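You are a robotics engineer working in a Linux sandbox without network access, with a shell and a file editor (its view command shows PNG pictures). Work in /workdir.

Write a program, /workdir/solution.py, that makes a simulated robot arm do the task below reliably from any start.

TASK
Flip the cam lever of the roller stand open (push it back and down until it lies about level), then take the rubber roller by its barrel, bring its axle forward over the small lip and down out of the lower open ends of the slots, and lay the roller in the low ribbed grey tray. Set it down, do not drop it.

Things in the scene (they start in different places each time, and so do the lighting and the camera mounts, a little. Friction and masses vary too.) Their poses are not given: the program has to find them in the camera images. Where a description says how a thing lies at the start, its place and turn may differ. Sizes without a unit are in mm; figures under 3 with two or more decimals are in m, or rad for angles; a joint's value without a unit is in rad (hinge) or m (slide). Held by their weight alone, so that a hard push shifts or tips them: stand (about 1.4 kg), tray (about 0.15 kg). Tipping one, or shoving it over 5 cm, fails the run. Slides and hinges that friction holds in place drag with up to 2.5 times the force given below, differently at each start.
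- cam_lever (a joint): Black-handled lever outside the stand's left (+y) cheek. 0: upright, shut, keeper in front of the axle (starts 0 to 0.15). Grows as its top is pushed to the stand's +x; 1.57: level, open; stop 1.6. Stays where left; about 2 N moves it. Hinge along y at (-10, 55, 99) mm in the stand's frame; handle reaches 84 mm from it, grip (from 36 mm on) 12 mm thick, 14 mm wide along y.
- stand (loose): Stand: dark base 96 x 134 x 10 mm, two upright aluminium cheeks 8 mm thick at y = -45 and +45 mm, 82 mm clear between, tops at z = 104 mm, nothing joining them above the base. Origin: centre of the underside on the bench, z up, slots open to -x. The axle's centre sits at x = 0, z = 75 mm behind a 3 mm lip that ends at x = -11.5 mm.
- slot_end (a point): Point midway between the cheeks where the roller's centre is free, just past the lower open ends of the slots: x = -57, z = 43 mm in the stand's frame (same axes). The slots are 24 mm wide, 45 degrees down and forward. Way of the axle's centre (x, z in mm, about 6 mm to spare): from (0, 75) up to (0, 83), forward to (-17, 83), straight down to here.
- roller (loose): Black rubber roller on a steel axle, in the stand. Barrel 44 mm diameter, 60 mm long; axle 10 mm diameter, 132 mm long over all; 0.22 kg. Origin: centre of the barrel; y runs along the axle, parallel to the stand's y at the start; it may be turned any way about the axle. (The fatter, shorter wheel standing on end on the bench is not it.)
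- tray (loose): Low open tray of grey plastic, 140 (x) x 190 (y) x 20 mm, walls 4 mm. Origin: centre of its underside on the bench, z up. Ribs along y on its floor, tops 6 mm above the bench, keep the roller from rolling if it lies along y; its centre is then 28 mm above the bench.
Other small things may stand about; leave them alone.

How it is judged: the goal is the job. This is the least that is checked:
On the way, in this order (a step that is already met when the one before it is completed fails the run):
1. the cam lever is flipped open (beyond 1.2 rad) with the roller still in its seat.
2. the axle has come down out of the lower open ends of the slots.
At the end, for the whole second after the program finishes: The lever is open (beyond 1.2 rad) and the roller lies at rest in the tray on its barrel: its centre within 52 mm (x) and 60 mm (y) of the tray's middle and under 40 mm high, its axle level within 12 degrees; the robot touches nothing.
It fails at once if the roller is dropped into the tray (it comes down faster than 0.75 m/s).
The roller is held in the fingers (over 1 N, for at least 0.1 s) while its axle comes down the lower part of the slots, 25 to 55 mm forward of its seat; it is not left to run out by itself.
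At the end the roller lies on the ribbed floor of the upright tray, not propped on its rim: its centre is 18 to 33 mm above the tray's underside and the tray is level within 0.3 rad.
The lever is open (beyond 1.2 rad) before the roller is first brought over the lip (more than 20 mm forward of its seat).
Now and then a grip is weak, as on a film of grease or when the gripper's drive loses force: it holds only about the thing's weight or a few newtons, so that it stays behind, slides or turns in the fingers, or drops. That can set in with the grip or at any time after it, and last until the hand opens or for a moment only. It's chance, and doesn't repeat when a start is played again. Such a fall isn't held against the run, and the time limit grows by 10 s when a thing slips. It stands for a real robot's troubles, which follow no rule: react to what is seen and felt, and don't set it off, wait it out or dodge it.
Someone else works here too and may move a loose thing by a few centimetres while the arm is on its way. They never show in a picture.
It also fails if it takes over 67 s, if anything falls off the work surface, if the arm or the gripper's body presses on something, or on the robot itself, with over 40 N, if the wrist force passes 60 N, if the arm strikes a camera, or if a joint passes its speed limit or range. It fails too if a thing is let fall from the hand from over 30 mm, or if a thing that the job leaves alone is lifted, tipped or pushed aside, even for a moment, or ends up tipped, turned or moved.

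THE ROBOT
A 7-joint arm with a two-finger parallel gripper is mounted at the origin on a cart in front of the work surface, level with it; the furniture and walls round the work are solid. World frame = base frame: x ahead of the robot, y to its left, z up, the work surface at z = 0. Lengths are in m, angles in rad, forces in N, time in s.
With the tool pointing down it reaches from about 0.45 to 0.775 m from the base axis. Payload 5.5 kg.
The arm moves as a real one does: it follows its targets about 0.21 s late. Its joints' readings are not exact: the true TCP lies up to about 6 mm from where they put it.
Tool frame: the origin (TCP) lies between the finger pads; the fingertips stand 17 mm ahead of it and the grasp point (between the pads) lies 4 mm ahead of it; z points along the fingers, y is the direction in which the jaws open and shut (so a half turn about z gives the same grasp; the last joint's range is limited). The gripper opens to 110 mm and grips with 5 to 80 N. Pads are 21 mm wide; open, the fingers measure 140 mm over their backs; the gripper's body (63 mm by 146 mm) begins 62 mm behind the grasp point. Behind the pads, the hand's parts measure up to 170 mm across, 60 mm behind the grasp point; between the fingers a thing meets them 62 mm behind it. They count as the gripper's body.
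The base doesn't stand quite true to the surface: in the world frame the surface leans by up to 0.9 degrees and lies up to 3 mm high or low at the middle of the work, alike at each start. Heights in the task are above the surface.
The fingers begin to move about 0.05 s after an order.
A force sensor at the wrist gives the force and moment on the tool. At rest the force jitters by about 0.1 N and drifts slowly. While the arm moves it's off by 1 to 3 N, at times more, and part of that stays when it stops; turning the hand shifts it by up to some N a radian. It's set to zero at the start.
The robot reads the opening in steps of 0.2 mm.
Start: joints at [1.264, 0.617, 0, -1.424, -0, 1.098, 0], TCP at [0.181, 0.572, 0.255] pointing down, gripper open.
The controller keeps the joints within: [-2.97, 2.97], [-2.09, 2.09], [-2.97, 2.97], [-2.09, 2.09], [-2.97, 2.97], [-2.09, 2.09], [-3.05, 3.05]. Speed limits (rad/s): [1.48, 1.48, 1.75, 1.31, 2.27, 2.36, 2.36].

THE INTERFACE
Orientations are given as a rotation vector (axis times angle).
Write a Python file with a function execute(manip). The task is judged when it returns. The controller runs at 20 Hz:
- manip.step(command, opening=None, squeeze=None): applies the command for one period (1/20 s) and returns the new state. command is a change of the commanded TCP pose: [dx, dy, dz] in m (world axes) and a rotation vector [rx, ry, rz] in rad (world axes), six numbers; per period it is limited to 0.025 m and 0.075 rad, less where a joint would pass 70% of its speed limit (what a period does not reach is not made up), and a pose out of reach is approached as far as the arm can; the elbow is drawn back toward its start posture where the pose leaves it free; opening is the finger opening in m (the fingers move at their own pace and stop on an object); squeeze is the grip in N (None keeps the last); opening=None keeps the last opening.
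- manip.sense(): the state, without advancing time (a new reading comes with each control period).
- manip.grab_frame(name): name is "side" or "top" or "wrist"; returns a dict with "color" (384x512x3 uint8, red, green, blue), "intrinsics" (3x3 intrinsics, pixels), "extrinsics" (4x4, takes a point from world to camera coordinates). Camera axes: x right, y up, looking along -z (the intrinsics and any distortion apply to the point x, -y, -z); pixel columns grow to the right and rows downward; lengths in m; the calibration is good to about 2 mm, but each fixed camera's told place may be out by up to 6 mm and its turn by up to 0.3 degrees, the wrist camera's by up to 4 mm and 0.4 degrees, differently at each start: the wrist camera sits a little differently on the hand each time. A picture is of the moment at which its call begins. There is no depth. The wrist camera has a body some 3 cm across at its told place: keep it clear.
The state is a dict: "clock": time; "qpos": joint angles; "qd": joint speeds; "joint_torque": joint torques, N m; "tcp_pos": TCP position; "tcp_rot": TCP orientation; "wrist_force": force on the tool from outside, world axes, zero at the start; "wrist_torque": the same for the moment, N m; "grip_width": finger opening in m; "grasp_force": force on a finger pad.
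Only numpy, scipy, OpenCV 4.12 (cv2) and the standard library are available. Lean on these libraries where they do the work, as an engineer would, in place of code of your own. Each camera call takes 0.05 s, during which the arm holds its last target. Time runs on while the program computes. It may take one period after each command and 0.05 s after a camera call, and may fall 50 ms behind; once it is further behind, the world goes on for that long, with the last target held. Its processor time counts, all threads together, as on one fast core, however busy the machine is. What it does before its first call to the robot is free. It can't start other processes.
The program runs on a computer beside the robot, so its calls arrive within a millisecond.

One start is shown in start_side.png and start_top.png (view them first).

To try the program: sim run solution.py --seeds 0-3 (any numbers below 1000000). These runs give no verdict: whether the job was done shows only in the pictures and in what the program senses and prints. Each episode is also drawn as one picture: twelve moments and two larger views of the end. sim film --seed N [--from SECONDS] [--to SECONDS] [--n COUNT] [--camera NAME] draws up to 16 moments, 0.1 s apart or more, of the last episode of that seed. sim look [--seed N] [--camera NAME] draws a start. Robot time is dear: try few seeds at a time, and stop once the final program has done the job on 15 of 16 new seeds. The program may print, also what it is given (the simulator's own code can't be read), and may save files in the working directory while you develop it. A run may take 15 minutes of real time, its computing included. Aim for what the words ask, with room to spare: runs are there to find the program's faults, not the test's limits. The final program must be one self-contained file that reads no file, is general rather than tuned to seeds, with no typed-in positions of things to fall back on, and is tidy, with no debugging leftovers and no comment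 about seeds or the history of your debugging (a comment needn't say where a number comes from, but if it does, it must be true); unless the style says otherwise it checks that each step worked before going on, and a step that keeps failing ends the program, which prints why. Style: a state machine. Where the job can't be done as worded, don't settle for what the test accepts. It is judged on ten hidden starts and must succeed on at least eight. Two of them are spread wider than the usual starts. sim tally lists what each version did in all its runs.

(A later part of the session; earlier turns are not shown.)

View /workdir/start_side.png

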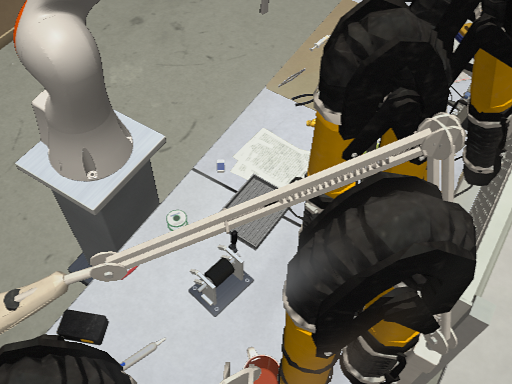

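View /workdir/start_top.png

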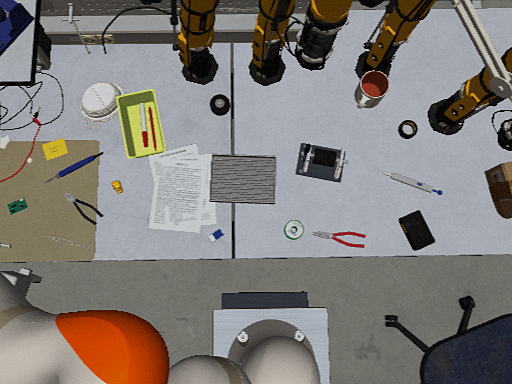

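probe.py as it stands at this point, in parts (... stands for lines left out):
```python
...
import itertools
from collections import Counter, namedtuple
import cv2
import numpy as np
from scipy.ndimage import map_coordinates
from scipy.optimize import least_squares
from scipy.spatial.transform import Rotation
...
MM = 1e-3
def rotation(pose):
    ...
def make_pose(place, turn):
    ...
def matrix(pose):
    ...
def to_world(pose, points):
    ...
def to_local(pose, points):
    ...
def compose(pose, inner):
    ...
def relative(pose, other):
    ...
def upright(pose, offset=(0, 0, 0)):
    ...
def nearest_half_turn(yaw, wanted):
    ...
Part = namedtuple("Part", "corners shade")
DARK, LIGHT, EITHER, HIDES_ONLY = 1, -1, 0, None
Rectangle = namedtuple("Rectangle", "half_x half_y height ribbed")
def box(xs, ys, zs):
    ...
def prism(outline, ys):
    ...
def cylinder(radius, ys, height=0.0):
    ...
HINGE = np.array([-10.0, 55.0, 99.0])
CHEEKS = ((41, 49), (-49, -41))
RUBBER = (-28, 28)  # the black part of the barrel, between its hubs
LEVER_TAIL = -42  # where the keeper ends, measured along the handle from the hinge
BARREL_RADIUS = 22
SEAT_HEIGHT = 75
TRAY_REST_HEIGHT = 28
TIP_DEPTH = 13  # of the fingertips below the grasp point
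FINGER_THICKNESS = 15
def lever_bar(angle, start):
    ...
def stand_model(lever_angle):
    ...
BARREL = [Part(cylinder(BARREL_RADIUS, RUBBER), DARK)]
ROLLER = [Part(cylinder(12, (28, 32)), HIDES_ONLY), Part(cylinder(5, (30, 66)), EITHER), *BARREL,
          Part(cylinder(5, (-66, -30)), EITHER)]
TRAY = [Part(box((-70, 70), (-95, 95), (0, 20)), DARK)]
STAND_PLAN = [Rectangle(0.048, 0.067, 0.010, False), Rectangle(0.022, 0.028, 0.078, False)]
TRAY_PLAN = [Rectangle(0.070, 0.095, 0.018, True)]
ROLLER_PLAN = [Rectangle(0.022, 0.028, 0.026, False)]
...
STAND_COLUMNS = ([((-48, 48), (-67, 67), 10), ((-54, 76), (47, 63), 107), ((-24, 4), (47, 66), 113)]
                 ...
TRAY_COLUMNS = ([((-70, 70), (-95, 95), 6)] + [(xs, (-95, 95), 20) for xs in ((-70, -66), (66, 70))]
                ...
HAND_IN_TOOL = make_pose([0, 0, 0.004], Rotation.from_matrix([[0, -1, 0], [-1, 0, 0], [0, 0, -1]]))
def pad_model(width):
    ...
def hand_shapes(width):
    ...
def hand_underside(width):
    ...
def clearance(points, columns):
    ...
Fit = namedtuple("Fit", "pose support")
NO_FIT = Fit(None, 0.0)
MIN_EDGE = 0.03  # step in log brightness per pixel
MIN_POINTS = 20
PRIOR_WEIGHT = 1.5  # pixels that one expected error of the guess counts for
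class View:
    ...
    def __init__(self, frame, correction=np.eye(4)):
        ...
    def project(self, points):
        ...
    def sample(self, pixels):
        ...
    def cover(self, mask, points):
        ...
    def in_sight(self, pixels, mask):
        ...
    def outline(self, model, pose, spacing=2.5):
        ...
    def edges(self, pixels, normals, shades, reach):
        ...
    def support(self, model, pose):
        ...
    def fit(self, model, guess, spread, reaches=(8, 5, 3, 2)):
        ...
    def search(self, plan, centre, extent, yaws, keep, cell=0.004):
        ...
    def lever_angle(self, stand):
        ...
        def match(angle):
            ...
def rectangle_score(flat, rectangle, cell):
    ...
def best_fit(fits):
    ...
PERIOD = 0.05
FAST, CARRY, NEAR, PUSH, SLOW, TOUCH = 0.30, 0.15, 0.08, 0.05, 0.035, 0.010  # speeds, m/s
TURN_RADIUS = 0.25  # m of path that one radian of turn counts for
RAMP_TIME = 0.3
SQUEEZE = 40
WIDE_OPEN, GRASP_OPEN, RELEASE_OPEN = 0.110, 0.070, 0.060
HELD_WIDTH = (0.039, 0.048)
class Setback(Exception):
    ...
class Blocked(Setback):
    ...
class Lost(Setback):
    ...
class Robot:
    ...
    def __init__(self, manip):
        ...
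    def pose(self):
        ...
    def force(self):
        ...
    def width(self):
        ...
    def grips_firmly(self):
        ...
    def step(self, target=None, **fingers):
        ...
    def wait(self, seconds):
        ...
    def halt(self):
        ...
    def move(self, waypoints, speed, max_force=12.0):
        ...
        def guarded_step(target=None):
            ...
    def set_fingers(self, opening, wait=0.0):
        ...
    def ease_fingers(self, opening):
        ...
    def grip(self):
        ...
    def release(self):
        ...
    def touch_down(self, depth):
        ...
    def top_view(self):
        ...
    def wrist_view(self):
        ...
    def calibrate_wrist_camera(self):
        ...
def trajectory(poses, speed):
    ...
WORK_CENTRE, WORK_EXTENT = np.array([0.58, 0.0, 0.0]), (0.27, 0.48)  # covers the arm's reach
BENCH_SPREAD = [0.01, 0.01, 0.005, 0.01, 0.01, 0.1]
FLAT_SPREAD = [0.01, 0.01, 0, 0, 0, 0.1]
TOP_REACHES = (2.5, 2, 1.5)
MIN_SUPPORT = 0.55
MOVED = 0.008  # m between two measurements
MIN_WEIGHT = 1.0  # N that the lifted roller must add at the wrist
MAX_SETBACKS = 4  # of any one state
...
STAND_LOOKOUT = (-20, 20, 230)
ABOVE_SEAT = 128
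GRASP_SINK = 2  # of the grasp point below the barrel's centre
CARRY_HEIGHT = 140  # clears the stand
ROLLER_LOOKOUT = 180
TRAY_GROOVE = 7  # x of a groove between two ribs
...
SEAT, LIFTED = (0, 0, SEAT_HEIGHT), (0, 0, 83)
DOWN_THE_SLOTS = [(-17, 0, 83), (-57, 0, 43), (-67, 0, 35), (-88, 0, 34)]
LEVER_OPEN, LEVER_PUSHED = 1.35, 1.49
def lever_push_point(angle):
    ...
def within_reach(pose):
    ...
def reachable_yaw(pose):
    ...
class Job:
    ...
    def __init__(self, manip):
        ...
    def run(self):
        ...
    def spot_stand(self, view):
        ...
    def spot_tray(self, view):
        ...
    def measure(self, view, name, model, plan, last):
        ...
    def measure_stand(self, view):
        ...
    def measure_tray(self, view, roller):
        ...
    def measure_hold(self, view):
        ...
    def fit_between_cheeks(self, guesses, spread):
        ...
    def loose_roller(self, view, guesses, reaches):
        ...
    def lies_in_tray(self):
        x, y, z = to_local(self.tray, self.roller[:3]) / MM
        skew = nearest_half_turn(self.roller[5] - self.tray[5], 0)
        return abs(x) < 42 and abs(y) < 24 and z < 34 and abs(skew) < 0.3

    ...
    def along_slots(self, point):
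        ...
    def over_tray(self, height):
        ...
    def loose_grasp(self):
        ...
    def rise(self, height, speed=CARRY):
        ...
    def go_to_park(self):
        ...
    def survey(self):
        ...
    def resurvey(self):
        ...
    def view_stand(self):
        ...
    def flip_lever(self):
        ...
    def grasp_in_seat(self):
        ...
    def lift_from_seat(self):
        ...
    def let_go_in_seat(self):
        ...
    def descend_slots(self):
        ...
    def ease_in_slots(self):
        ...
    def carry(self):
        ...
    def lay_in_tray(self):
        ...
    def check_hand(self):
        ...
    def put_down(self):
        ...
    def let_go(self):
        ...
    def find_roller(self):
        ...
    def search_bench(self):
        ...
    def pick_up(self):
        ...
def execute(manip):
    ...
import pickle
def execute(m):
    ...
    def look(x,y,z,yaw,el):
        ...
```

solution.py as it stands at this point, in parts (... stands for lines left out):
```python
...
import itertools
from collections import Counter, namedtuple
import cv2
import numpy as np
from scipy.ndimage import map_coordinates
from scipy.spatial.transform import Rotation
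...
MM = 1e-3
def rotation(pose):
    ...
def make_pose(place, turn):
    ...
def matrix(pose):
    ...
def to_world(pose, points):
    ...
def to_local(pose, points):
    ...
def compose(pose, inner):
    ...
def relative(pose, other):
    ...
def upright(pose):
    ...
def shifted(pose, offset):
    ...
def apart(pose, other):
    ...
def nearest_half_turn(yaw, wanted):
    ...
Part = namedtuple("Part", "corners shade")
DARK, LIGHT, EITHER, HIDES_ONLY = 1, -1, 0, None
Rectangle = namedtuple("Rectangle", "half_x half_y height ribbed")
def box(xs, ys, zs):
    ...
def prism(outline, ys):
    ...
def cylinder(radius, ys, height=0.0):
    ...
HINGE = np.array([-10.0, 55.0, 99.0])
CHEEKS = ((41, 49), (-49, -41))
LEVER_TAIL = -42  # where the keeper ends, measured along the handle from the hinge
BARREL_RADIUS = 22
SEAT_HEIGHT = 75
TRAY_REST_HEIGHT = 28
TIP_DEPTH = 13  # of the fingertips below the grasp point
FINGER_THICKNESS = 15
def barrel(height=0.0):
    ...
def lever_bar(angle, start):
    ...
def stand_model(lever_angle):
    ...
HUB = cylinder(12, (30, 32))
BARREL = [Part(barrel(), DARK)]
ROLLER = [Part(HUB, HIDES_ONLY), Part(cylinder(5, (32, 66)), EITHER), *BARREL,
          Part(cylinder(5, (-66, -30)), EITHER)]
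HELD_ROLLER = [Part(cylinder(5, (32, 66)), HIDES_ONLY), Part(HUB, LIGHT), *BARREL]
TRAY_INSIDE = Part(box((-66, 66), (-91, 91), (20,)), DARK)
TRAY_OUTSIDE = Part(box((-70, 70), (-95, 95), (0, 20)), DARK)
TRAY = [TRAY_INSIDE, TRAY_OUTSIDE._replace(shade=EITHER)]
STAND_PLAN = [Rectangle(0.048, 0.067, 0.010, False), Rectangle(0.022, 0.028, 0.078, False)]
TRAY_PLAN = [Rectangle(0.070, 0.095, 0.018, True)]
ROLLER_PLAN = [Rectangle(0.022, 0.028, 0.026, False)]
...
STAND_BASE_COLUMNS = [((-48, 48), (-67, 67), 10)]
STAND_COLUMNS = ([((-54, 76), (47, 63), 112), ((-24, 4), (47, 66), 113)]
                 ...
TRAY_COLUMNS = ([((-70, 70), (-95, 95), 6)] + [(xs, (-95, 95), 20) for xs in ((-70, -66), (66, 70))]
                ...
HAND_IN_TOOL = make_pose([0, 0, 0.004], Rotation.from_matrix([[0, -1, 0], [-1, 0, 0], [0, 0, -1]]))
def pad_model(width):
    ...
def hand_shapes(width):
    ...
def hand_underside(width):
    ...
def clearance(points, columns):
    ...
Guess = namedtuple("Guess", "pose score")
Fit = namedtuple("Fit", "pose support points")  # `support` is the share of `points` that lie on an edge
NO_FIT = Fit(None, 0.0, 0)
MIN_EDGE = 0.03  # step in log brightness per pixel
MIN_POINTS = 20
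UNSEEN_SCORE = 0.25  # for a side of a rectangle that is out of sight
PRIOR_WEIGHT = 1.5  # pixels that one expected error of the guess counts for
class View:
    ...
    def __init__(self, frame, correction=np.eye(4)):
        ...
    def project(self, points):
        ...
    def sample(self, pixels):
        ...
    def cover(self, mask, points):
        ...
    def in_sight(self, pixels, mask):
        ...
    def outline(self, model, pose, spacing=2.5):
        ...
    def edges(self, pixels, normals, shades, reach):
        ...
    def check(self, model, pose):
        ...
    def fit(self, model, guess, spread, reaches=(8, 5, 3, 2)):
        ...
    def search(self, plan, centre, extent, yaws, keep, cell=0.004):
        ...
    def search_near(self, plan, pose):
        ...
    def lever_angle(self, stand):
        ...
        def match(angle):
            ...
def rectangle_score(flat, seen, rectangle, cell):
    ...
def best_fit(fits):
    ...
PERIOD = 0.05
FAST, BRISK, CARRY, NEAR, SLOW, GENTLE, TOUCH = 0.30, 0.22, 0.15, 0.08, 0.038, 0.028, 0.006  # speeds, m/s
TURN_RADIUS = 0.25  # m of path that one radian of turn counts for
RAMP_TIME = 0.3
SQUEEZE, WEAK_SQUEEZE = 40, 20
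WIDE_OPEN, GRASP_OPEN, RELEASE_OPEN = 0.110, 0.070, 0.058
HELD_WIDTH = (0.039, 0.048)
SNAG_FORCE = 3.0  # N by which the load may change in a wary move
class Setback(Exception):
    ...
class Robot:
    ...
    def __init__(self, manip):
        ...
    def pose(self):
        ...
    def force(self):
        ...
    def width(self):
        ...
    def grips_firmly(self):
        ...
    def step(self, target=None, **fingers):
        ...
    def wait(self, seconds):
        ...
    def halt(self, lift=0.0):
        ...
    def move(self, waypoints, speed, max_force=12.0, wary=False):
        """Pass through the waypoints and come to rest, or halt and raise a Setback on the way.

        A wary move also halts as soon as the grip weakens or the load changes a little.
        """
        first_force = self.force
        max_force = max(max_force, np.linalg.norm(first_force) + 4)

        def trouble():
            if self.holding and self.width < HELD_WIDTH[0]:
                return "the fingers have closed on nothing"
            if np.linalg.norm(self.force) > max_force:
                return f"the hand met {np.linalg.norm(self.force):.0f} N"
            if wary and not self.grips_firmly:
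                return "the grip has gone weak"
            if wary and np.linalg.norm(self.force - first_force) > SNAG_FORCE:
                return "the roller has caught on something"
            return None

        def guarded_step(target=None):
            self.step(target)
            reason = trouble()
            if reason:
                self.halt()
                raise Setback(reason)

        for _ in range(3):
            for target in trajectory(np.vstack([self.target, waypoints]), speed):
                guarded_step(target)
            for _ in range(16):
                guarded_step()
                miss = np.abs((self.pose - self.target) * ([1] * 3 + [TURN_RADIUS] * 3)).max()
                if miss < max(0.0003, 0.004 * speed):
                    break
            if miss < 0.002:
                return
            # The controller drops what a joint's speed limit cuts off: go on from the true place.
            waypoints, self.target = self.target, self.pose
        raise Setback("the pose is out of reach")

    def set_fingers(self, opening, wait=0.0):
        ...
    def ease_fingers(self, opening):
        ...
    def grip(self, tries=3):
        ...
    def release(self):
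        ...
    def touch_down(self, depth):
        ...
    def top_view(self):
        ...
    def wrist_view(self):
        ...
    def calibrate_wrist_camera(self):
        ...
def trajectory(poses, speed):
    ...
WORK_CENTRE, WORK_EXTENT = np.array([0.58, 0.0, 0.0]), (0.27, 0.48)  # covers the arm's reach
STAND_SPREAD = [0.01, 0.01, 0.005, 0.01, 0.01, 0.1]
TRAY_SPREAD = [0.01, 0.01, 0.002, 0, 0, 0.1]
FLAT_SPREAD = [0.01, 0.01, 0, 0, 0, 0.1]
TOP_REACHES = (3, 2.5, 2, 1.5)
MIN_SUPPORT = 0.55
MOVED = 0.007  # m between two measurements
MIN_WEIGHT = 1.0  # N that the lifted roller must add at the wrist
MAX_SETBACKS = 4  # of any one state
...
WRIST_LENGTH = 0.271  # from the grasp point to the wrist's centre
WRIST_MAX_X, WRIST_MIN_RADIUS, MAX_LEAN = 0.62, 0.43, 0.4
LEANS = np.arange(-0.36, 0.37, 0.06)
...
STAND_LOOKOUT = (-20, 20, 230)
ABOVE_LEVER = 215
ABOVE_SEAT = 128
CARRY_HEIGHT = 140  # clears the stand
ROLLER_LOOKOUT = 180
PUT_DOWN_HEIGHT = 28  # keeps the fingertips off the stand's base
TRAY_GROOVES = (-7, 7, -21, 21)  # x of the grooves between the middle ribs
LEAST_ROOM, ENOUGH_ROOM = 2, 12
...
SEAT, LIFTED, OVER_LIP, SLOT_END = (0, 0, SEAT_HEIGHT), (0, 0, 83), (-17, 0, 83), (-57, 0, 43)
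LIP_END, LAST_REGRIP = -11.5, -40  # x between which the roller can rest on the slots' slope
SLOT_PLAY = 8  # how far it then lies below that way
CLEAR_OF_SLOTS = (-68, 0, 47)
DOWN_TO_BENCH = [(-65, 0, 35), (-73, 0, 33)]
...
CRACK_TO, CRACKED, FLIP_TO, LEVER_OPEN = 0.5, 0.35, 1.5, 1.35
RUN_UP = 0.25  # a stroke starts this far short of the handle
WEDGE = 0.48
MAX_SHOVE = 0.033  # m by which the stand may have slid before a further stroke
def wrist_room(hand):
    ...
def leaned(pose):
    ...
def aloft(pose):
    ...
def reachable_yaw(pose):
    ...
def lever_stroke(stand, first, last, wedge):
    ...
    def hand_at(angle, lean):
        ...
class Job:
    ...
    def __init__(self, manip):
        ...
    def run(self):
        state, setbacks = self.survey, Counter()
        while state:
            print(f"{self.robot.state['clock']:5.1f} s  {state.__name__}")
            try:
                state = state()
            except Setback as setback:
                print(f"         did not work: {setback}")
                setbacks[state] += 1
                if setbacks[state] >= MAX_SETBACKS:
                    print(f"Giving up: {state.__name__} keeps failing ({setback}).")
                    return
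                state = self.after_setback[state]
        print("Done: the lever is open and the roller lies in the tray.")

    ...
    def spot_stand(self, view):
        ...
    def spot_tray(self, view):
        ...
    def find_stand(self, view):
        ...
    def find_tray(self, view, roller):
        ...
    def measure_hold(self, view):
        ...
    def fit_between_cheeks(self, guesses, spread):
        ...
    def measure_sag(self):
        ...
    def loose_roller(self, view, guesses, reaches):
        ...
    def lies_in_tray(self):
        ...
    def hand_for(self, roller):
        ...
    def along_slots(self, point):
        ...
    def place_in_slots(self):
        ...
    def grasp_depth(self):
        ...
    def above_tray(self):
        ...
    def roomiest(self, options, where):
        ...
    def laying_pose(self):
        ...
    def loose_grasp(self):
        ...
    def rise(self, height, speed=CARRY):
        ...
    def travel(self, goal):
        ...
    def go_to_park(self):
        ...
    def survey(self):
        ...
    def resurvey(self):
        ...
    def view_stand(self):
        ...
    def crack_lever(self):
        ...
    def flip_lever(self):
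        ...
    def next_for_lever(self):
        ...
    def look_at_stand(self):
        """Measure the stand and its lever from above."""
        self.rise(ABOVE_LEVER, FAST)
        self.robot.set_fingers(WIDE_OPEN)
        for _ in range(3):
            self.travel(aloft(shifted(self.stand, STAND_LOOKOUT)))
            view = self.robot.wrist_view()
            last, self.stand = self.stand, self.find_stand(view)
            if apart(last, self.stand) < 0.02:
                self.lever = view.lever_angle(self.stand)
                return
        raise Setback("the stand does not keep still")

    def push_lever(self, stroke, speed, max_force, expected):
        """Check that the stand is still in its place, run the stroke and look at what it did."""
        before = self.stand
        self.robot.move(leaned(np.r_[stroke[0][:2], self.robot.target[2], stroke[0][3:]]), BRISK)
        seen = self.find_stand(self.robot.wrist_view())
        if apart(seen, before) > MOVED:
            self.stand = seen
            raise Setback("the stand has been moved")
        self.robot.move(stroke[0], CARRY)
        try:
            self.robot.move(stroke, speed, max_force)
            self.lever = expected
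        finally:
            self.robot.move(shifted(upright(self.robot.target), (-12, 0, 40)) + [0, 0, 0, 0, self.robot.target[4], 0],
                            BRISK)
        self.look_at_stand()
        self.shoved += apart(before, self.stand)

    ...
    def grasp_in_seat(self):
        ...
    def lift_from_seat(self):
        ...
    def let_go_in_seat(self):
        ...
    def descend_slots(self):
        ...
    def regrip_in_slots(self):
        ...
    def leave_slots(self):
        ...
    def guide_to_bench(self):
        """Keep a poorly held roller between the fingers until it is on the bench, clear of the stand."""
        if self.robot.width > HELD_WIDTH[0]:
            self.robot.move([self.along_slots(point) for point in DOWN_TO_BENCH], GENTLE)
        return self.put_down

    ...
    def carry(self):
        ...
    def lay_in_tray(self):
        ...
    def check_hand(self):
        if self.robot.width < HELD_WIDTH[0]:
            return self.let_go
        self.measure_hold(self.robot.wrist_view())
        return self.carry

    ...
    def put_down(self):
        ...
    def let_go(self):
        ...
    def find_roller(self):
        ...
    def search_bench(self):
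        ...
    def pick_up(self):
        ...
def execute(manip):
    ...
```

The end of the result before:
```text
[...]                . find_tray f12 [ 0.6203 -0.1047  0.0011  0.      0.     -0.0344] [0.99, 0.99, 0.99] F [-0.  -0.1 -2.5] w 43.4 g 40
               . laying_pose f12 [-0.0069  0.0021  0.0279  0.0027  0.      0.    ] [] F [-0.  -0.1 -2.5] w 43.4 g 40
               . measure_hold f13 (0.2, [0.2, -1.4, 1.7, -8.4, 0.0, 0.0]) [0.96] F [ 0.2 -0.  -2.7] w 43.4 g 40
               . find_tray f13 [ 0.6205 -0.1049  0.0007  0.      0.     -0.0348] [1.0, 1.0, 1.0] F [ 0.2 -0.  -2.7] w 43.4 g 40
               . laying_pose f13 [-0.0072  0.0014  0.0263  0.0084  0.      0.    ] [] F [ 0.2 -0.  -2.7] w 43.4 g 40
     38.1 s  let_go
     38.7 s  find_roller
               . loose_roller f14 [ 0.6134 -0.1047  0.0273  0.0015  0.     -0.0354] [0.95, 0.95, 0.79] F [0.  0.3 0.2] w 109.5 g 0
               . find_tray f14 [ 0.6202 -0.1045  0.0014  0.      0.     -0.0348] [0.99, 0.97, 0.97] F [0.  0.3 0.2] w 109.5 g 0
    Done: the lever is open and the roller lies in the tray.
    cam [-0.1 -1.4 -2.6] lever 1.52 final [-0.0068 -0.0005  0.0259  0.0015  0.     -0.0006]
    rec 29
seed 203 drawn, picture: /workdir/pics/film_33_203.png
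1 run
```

```bash
cd /workdir && python3 - <<'E'
s=open('solution.py').read()
def rep(a,b):
    global s
    assert s.count(a)==1,a
    s=s.replace(a,b)
rep("""        if self.robot.width > HELD_WIDTH[0]:
            self.robot.move([self.along_slots(point) for point in DOWN_TO_BENCH], GENTLE)
        return self.put_down
""","""        if self.robot.width < HELD_WIDTH[0]:
            return self.let_go
        self.robot.move([self.along_slots(point) for point in DOWN_TO_BENCH], GENTLE)
        return self.put_down
""")
rep("""        print("Done: the lever is open and the roller lies in the tray.")
""","""        x, y, z = to_local(self.tray, self.roller[:3]) / MM
        print(f"Done: the lever is at {self.lever:.2f} rad, the roller at ({x:.0f}, {y:.0f}, {z:.0f}) mm in the tray.")
""")
rep("""        finally:
            self.robot.move(shifted(upright(self.robot.target), (-12, 0, 40)) + [0, 0, 0, 0, self.robot.target[4], 0],
                            BRISK)
""","""        finally:
            end = self.robot.target
            self.robot.move(np.r_[shifted(upright(end), (-12, 0, 40))[:3], end[3:]], BRISK)
""")
rep("        for _ in range(3):\n            for target in trajectory","        for _ in range(3):\n            for target in trajectory")
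open('solution.py','w').write(s)
E
awk 'length>120{print FILENAME": "FNR}' solution.py; python3 -m pyflakes solution.py 2>&1 | head; sed -n '/^class Setback/,/def set_fingers/p' solution.py | tail -45; sed -n '/states: out of the stand/,/states: into the tray/p' solution.py; sim run solution.py --seeds 1000-1003
```

```text
        for target in np.linspace(self.target, here, count + 1)[1:]:
            self.step(target)
        self.wait(0.3)

    def move(self, waypoints, speed, max_force=12.0, wary=False):
        """Pass through the waypoints and come to rest, or halt and raise a Setback on the way.

        A wary move also halts as soon as the grip weakens or the load changes a little.
        """
        first_force = self.force
        max_force = max(max_force, np.linalg.norm(first_force) + 4)

        def trouble():
            if self.holding and self.width < HELD_WIDTH[0]:
                return "the fingers have closed on nothing"
            if np.linalg.norm(self.force) > max_force:
                return f"the hand met {np.linalg.norm(self.force):.0f} N"
            if wary and not self.grips_firmly:
                return "the grip has gone weak"
            if wary and np.linalg.norm(self.force - first_force) > SNAG_FORCE:
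                return "the roller has caught on something"
            return None

        def guarded_step(target=None):
            self.step(target)
            reason = trouble()
            if reason:
                self.halt()
                raise Setback(reason)

        for _ in range(3):
            for target in trajectory(np.vstack([self.target, waypoints]), speed):
                guarded_step(target)
            for _ in range(16):
                guarded_step()
                miss = np.abs((self.pose - self.target) * ([1] * 3 + [TURN_RADIUS] * 3)).max()
                if miss < max(0.0003, 0.004 * speed):
                    break
            if miss < 0.002:
                return
            # The controller drops what a joint's speed limit cuts off: go on from the true place.
            waypoints, self.target = self.target, self.pose
        raise Setback("the pose is out of reach")

    def set_fingers(self, opening, wait=0.0):
    # ---- states: out of the stand

    def grasp_in_seat(self):
        self.robot.set_fingers(GRASP_OPEN)
        self.robot.move(aloft(shifted(self.stand, (0, 0, ABOVE_SEAT))), CARRY)
        view = self.robot.wrist_view()
        last, self.stand = self.stand, self.find_stand(view)
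        if apart(last, self.stand) > MOVED:
            raise Setback("the stand has been moved")
        self.lever = view.lever_angle(self.stand)
        if self.lever < LEVER_OPEN:
            return self.view_stand
        self.robot.move([shifted(self.along_slots(SEAT), (0, 0, 40)), self.along_slots(SEAT)], NEAR)
        if not self.robot.grip():
            raise Setback("the grip is weak or has missed")
        return self.lift_from_seat

    def lift_from_seat(self):
        expected = np.array([0, 0, MM * self.grasp_depth(), 0, 0, 0])
        self.held = self.fit_between_cheeks([expected], [0.001, 0.004, 0, 0, 0, 0])
        self.unloaded = self.robot.force[2]
        self.robot.move(self.along_slots(LIFTED), SLOW)
        self.weight = self.unloaded - self.robot.force[2]
        if self.weight < MIN_WEIGHT or self.measure_sag() > 4 or not self.robot.grips_firmly:
            raise Setback("the roller has stayed behind or the grip has gone weak")
        return self.descend_slots

    def let_go_in_seat(self):
        if self.robot.holding:
            self.robot.touch_down(self.robot.target[2] - self.along_slots(SEAT)[2])
        self.robot.release()
        self.rise(ABOVE_SEAT)
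        return self.grasp_in_seat

    def descend_slots(self):
        way = [point for point in (OVER_LIP, SLOT_END) if point[0] < self.place_in_slots()]
        self.robot.move([self.along_slots(point) for point in way], GENTLE, wary=True)
        if self.unloaded - self.robot.force[2] < 0.6 * self.weight:
            raise Setback("the hand no longer bears the roller")
        return self.leave_slots

    def regrip_in_slots(self):
        """Let the roller settle between the loosened fingers and take hold of it afresh."""
        x = self.place_in_slots()
        if x < LAST_REGRIP or self.robot.width < HELD_WIDTH[0]:
            return self.guide_to_bench
        self.robot.set_fingers(HELD_WIDTH[1], wait=0.2)
        if x > LIP_END:
            self.robot.move(self.along_slots(LIFTED), GENTLE)
            return self.let_go_in_seat
        z = np.interp(x, (SLOT_END[0], OVER_LIP[0]), (SLOT_END[2], OVER_LIP[2]))
        # The roller leans on the near pad and rolls on a little as that slides down it.
        x, z = x - 2, z - 4
        self.robot.move(self.along_slots((x, 0, z - SLOT_PLAY)), GENTLE)
        if not self.robot.grip(tries=2):
            raise Setback("the roller cannot be gripped again")
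        self.robot.move(self.along_slots((x, 0, z)), GENTLE)
        self.measure_sag()
        return self.descend_slots

    def leave_slots(self):
        self.robot.move(self.along_slots(CLEAR_OF_SLOTS), SLOW)
        if self.measure_hold(self.robot.wrist_view()) > 5:
            raise Setback("the roller has slid in the fingers")
        return self.carry

    def guide_to_bench(self):
        """Keep a poorly held roller between the fingers until it is on the bench, clear of the stand."""
        if self.robot.width < HELD_WIDTH[0]:
            return self.let_go
        self.robot.move([self.along_slots(point) for point in DOWN_TO_BENCH], GENTLE)
        return self.put_down

    # ---- states: into the tray
seed 1000: ran (40.16 s, 1.16 s of it while the program computed)
  peaks (forces smoothed over 0.04 s; joint_speed as a share of its limit): {'wrist_N': 11.22, 'joint_speed': 0.49}; upsets: ['tray was moved 30 mm at 2.9 s']
  printed:
      0.0 s  survey
      0.0 s  view_stand
      4.4 s  crack_lever
     10.8 s  flip_lever
     17.9 s  grasp_in_seat
     21.5 s  lift_from_seat
     22.4 s  descend_slots
     25.6 s  leave_slots
     26.4 s  carry
     31.2 s  lay_in_tray
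     36.0 s  let_go
     36.6 s  find_roller
    Done: the lever is at 1.56 rad, the roller at (-7, -0, 26) mm in the tray.
seed 1001: ran (46.32 s, 1.22 s of it while the program computed)
  peaks (forces smoothed over 0.04 s; joint_speed as a share of its limit): {'wrist_N': 9.34, 'joint_speed': 0.55}; upsets: ['tray was moved 31 mm at 33.5 s']
  printed:
      0.0 s  survey
      0.0 s  view_stand
      3.7 s  crack_lever
     10.1 s  flip_lever
     19.0 s  grasp_in_seat
     23.6 s  lift_from_seat
     25.0 s  descend_slots
     28.7 s  leave_slots
     30.1 s  carry
     35.6 s  lay_in_tray
     41.6 s  let_go
     42.2 s  find_roller
    Done: the lever is at 1.56 rad, the roller at (-7, -0, 24) mm in the tray.
seed 1002: ran (40.28 s, 1.18 s of it while the program computed)
  peaks (forces smoothed over 0.04 s; joint_speed as a share of its limit): {'wrist_N': 6.19, 'joint_speed': 0.45}
  printed:
      0.0 s  survey
      0.0 s  view_stand
      4.6 s  crack_lever
     10.9 s  flip_lever
     18.0 s  grasp_in_seat
     21.7 s  lift_from_seat
     22.5 s  descend_slots
     25.7 s  leave_slots
     26.5 s  carry
     31.6 s  lay_in_tray
     36.5 s  let_go
     37.1 s  find_roller
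    Done: the lever is at 1.52 rad, the roller at (-7, -1, 24) mm in the tray.
seed 1003: ran (38.14 s, 1.04 s of it while the program computed)
  peaks (forces smoothed over 0.04 s; joint_speed as a share of its limit): {'wrist_N': 6.5, 'joint_speed': 0.59}; upsets: ['tray was moved 34 mm at 17.9 s']
  printed:
      0.0 s  survey
      0.0 s  view_stand
      3.6 s  crack_lever
     10.0 s  flip_lever
     17.2 s  grasp_in_seat
     20.9 s  lift_from_seat
     21.7 s  descend_slots
     24.9 s  leave_slots
     25.7 s  carry
     29.7 s  lay_in_tray
     34.4 s  let_go
     35.0 s  find_roller
    Done: the lever is at 1.52 rad, the roller at (-7, -0, 26) mm in the tray.
seed 1000 drawn, picture: /workdir/pics/film_37_1000.png
seed 1001 drawn, picture: /workdir/pics/film_37_1001.png
seed 1002 drawn, picture: /workdir/pics/film_37_1002.png
seed 1003 drawn, picture: /workdir/pics/film_37_1003.png
4 run
```

```bash
cd /workdir && sim run solution.py --seeds 1004-1009 | grep -v "^ *[0-9.]* s  \(survey\|view_stand\|crack_lever\|flip_lever\|lift_from_seat\|leave_slots\|let_go\)$"; cat > ends.py <<'E'
import cv2,sys,glob,numpy as np
ims=[]
for s in sys.argv[1:]:
    im=cv2.imread(sorted(glob.glob(f'pics/film_*_{s}.png'))[-1])[675:]
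    im=cv2.resize(im,None,fx=.66,fy=.66,interpolation=cv2.INTER_AREA);cv2.putText(im,s,(5,45),0,.9,(0,0,255),2);ims.append(im)
ims+=[ims[0]*0]*(len(ims)%2)
cv2.imwrite('m.png',np.vstack([np.hstack(ims[i:i+2]) for i in range(0,len(ims),2)]))
E
python3 ends.py $(seq 1000 1009)
```

View /workdir/m.png

```text
seed 1004: ran (39.26 s, 1.11 s of it while the program computed)
  peaks (forces smoothed over 0.04 s; joint_speed as a share of its limit): {'wrist_N': 6.05, 'joint_speed': 0.61}; upsets: ['tray was moved 32 mm at 19.0 s']
  printed:
     16.9 s  grasp_in_seat
             the grip is weak: gripping again
     22.7 s  descend_slots
     26.7 s  carry
     30.9 s  lay_in_tray
     36.1 s  find_roller
    Done: the lever is at 1.56 rad, the roller at (-7, -1, 25) mm in the tray.
seed 1005: ran (40.48 s, 1.38 s of it while the program computed)
  peaks (forces smoothed over 0.04 s; joint_speed as a share of its limit): {'wrist_N': 8.76, 'joint_speed': 0.54}
  printed:
     17.0 s  grasp_in_seat
             the grip is weak: gripping again
     22.9 s  descend_slots
     26.9 s  carry
     31.5 s  lay_in_tray
     36.9 s  find_roller
    Done: the lever is at 1.52 rad, the roller at (-7, -0, 26) mm in the tray.
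seed 1006: ran (40.37 s, 1.22 s of it while the program computed)
  peaks (forces smoothed over 0.04 s; joint_speed as a share of its limit): {'wrist_N': 7.71, 'joint_speed': 0.49}; upsets: ['tray was moved 27 mm at 3.2 s']
  printed:
     18.2 s  grasp_in_seat
     22.7 s  descend_slots
     26.7 s  carry
     31.3 s  lay_in_tray
     36.8 s  find_roller
    Done: the lever is at 1.52 rad, the roller at (-7, -0, 26) mm in the tray.
seed 1007: ran (38.83 s, 1.18 s of it while the program computed)
  peaks (forces smoothed over 0.04 s; joint_speed as a share of its limit): {'wrist_N': 14.38, 'joint_speed': 0.41}; upsets: ['tray was moved 19 mm at 2.5 s']
  printed:
     16.6 s  grasp_in_seat
     21.1 s  descend_slots
     25.1 s  carry
     29.8 s  lay_in_tray
     35.2 s  find_roller
    Done: the lever is at 1.56 rad, the roller at (-7, -0, 26) mm in the tray.
seed 1008: ran (40.66 s, 1.01 s of it while the program computed)
  peaks (forces smoothed over 0.04 s; joint_speed as a share of its limit): {'wrist_N': 5.84, 'joint_speed': 0.4}; upsets: ['tray was moved 19 mm at 2.7 s']
  printed:
     18.0 s  grasp_in_seat
     22.4 s  descend_slots
     26.4 s  carry
     31.7 s  lay_in_tray
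     37.1 s  find_roller
    Done: the lever is at 1.52 rad, the roller at (-7, -0, 25) mm in the tray.
seed 1009: ran (49.25 s, 1.2 s of it while the program computed)
  peaks (forces smoothed over 0.04 s; joint_speed as a share of its limit): {'wrist_N': 5.09, 'joint_speed': 0.61}; upsets: ['tray was moved 32 mm at 38.3 s']
  printed:
     17.6 s  grasp_in_seat
             did not work: the roller has stayed behind or the grip has gone weak
     23.0 s  let_go_in_seat
     25.2 s  grasp_in_seat
     29.6 s  descend_slots
     34.7 s  carry
     40.2 s  lay_in_tray
     46.1 s  find_roller
    Done: the lever is at 1.56 rad, the roller at (-7, -1, 24) mm in the tray.
seed 1004 drawn, picture: /workdir/pics/film_43_1004.png
seed 1005 drawn, picture: /workdir/pics/film_43_1005.png
seed 1006 drawn, picture: /workdir/pics/film_43_1006.png
seed 1007 drawn, picture: /workdir/pics/film_43_1007.png
seed 1008 drawn, picture: /workdir/pics/film_43_1008.png
seed 1009 drawn, picture: /workdir/pics/film_43_1009.png
6 run
```

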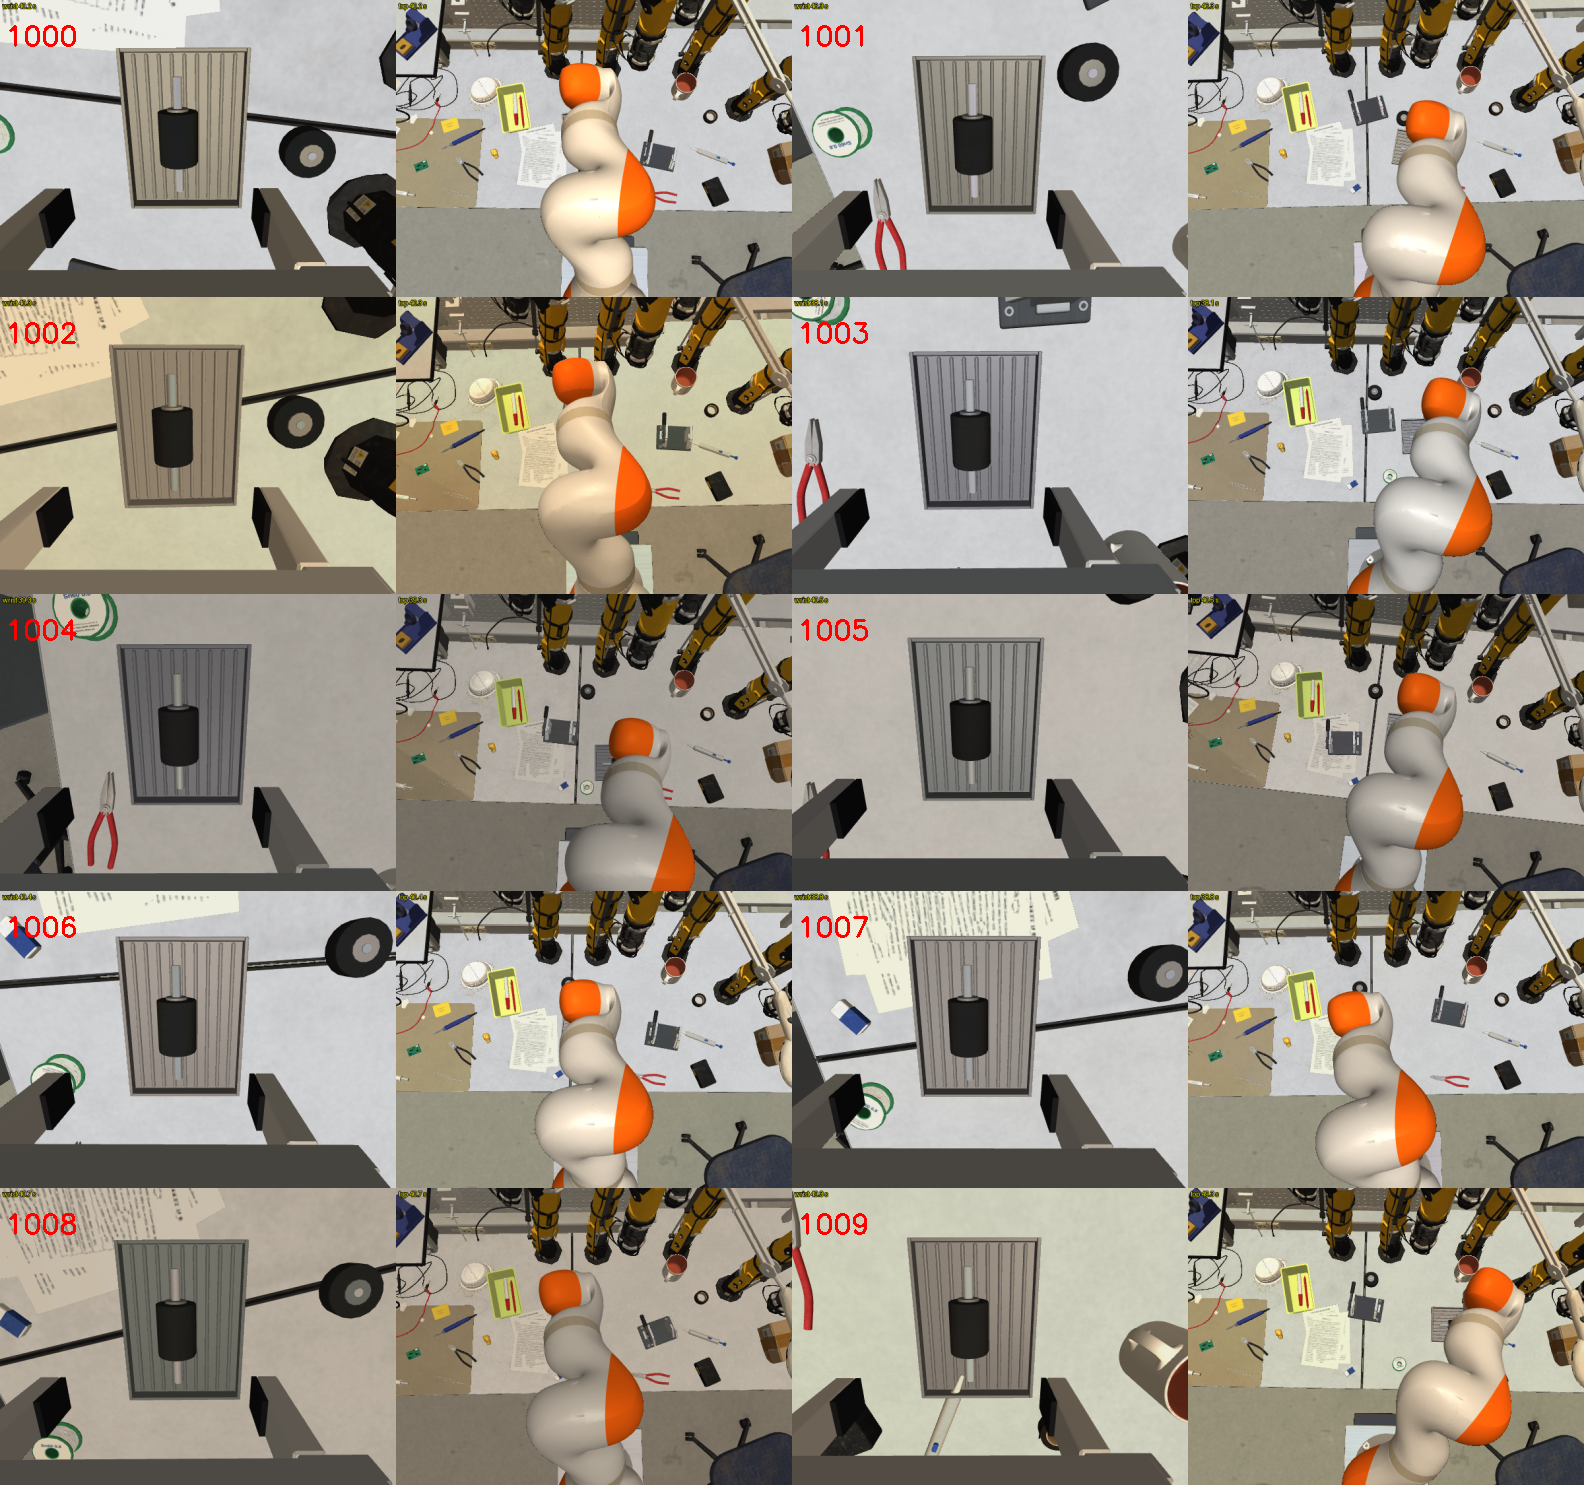

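```bash
cd /workdir && sim run solution.py --seeds 1010-1015 | grep -v "^ *[0-9.]* s  \(survey\|view_stand\|crack_lever\|flip_lever\|lift_from_seat\|leave_slots\|let_go\)$"; python3 ends.py $(seq 1010 1015); sim tally | tail -8
```

View /workdir/m.png

```text
seed 1010: ran (40.0 s, 0.95 s of it while the program computed)
  peaks (forces smoothed over 0.04 s; joint_speed as a share of its limit): {'wrist_N': 8.13, 'joint_speed': 0.41}
  printed:
     17.8 s  grasp_in_seat
     22.3 s  descend_slots
     26.3 s  carry
     31.4 s  lay_in_tray
     36.8 s  find_roller
    Done: the lever is at 1.52 rad, the roller at (-7, -0, 26) mm in the tray.
seed 1011: ran (41.15 s, 1.1 s of it while the program computed)
  peaks (forces smoothed over 0.04 s; joint_speed as a share of its limit): {'wrist_N': 10.27, 'joint_speed': 0.5}; upsets: ['tray was moved 32 mm at 30.5 s']
  printed:
     18.4 s  grasp_in_seat
     22.8 s  descend_slots
     26.8 s  carry
     32.1 s  lay_in_tray
     37.5 s  find_roller
    Done: the lever is at 1.52 rad, the roller at (-7, -1, 26) mm in the tray.
seed 1012: ran (38.74 s, 0.99 s of it while the program computed)
  peaks (forces smoothed over 0.04 s; joint_speed as a share of its limit): {'wrist_N': 8.81, 'joint_speed': 0.5}
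  printed:
     16.5 s  grasp_in_seat
     21.0 s  descend_slots
     25.0 s  carry
     30.1 s  lay_in_tray
     35.5 s  find_roller
    Done: the lever is at 1.56 rad, the roller at (-7, -0, 25) mm in the tray.
seed 1013: ran (38.65 s, 0.95 s of it while the program computed)
  peaks (forces smoothed over 0.04 s; joint_speed as a share of its limit): {'wrist_N': 7.97, 'joint_speed': 0.5}; upsets: ['tray was moved 30 mm at 19.1 s']
  printed:
     16.9 s  grasp_in_seat
     21.3 s  descend_slots
     25.3 s  carry
     30.0 s  lay_in_tray
     35.5 s  find_roller
    Done: the lever is at 1.52 rad, the roller at (-7, 0, 25) mm in the tray.
seed 1014: ran (48.01 s, 1.16 s of it while the program computed)
  peaks (forces smoothed over 0.04 s; joint_speed as a share of its limit): {'wrist_N': 7.52, 'joint_speed': 0.39}
  printed:
     18.2 s  grasp_in_seat
             did not work: the roller has stayed behind or the grip has gone weak
     22.7 s  let_go_in_seat
     24.8 s  grasp_in_seat
             the grip is weak: gripping again
     29.6 s  descend_slots
     33.6 s  carry
     39.5 s  lay_in_tray
     44.8 s  find_roller
    Done: the lever is at 1.52 rad, the roller at (-7, -0, 25) mm in the tray.
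seed 1015: ran (41.29 s, 1.24 s of it while the program computed)
  peaks (forces smoothed over 0.04 s; joint_speed as a share of its limit): {'wrist_N': 14.67, 'joint_speed': 0.5}; upsets: ['tray was moved 29 mm at 2.6 s']
  printed:
     18.3 s  grasp_in_seat
     22.8 s  descend_slots
     26.8 s  carry
     32.7 s  lay_in_tray
     38.1 s  find_roller
    Done: the lever is at 1.52 rad, the roller at (-7, -1, 26) mm in the tray.
seed 1010 drawn, picture: /workdir/pics/film_49_1010.png
seed 1011 drawn, picture: /workdir/pics/film_49_1011.png
seed 1012 drawn, picture: /workdir/pics/film_49_1012.png
seed 1013 drawn, picture: /workdir/pics/film_49_1013.png
seed 1014 drawn, picture: /workdir/pics/film_49_1014.png
seed 1015 drawn, picture: /workdir/pics/film_49_1015.png
6 run
version 10, dev.py: 3 runs, on seeds 5-7; peak wrist force 10 N, highest fall 0 mm, largest shift of a thing to be left alone 0 mm
version 11, dev.py: 2 runs, on seeds 6-7; peak wrist force 6 N, highest fall 0 mm, largest shift of a thing to be left alone 0 mm
version 12, dev.py: 1 runs, on seeds 15; peak wrist force 4 N, highest fall 102 mm, largest shift of a thing to be left alone 0 mm
version 13, dev.py: 1 runs, on seeds 28; peak wrist force 24 N, highest fall 1 mm, largest shift of a thing to be left alone 0 mm
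version 14, dev.py: 3 runs, on seeds 200-202; peak wrist force 51 N, highest fall 0 mm, largest shift of a thing to be left alone 0 mm
version 15, dev.py: 1 runs, on seeds 200; peak wrist force 13 N, highest fall 4 mm, largest shift of a thing to be left alone 0 mm
version 16, dev.py: 1 runs, on seeds 203; peak wrist force 6 N, highest fall 3 mm, largest shift of a thing to be left alone 0 mm
version 17, solution.py as it stands: 16 runs, on seeds 1000-1015; peak wrist force 15 N, highest fall 0 mm, largest shift of a thing to be left alone 0 mm
```

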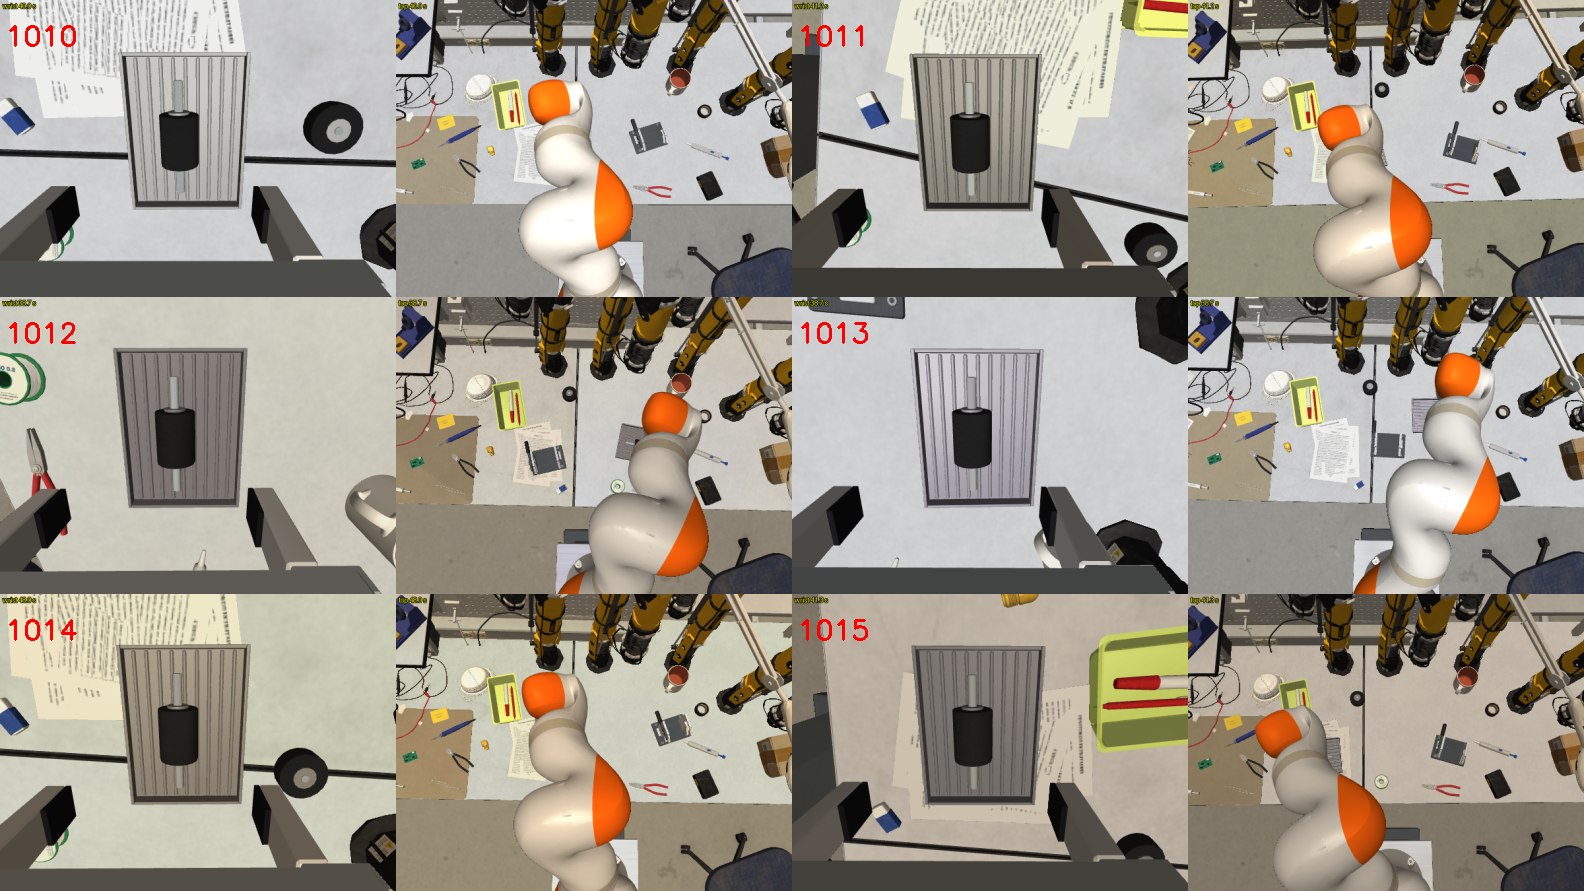

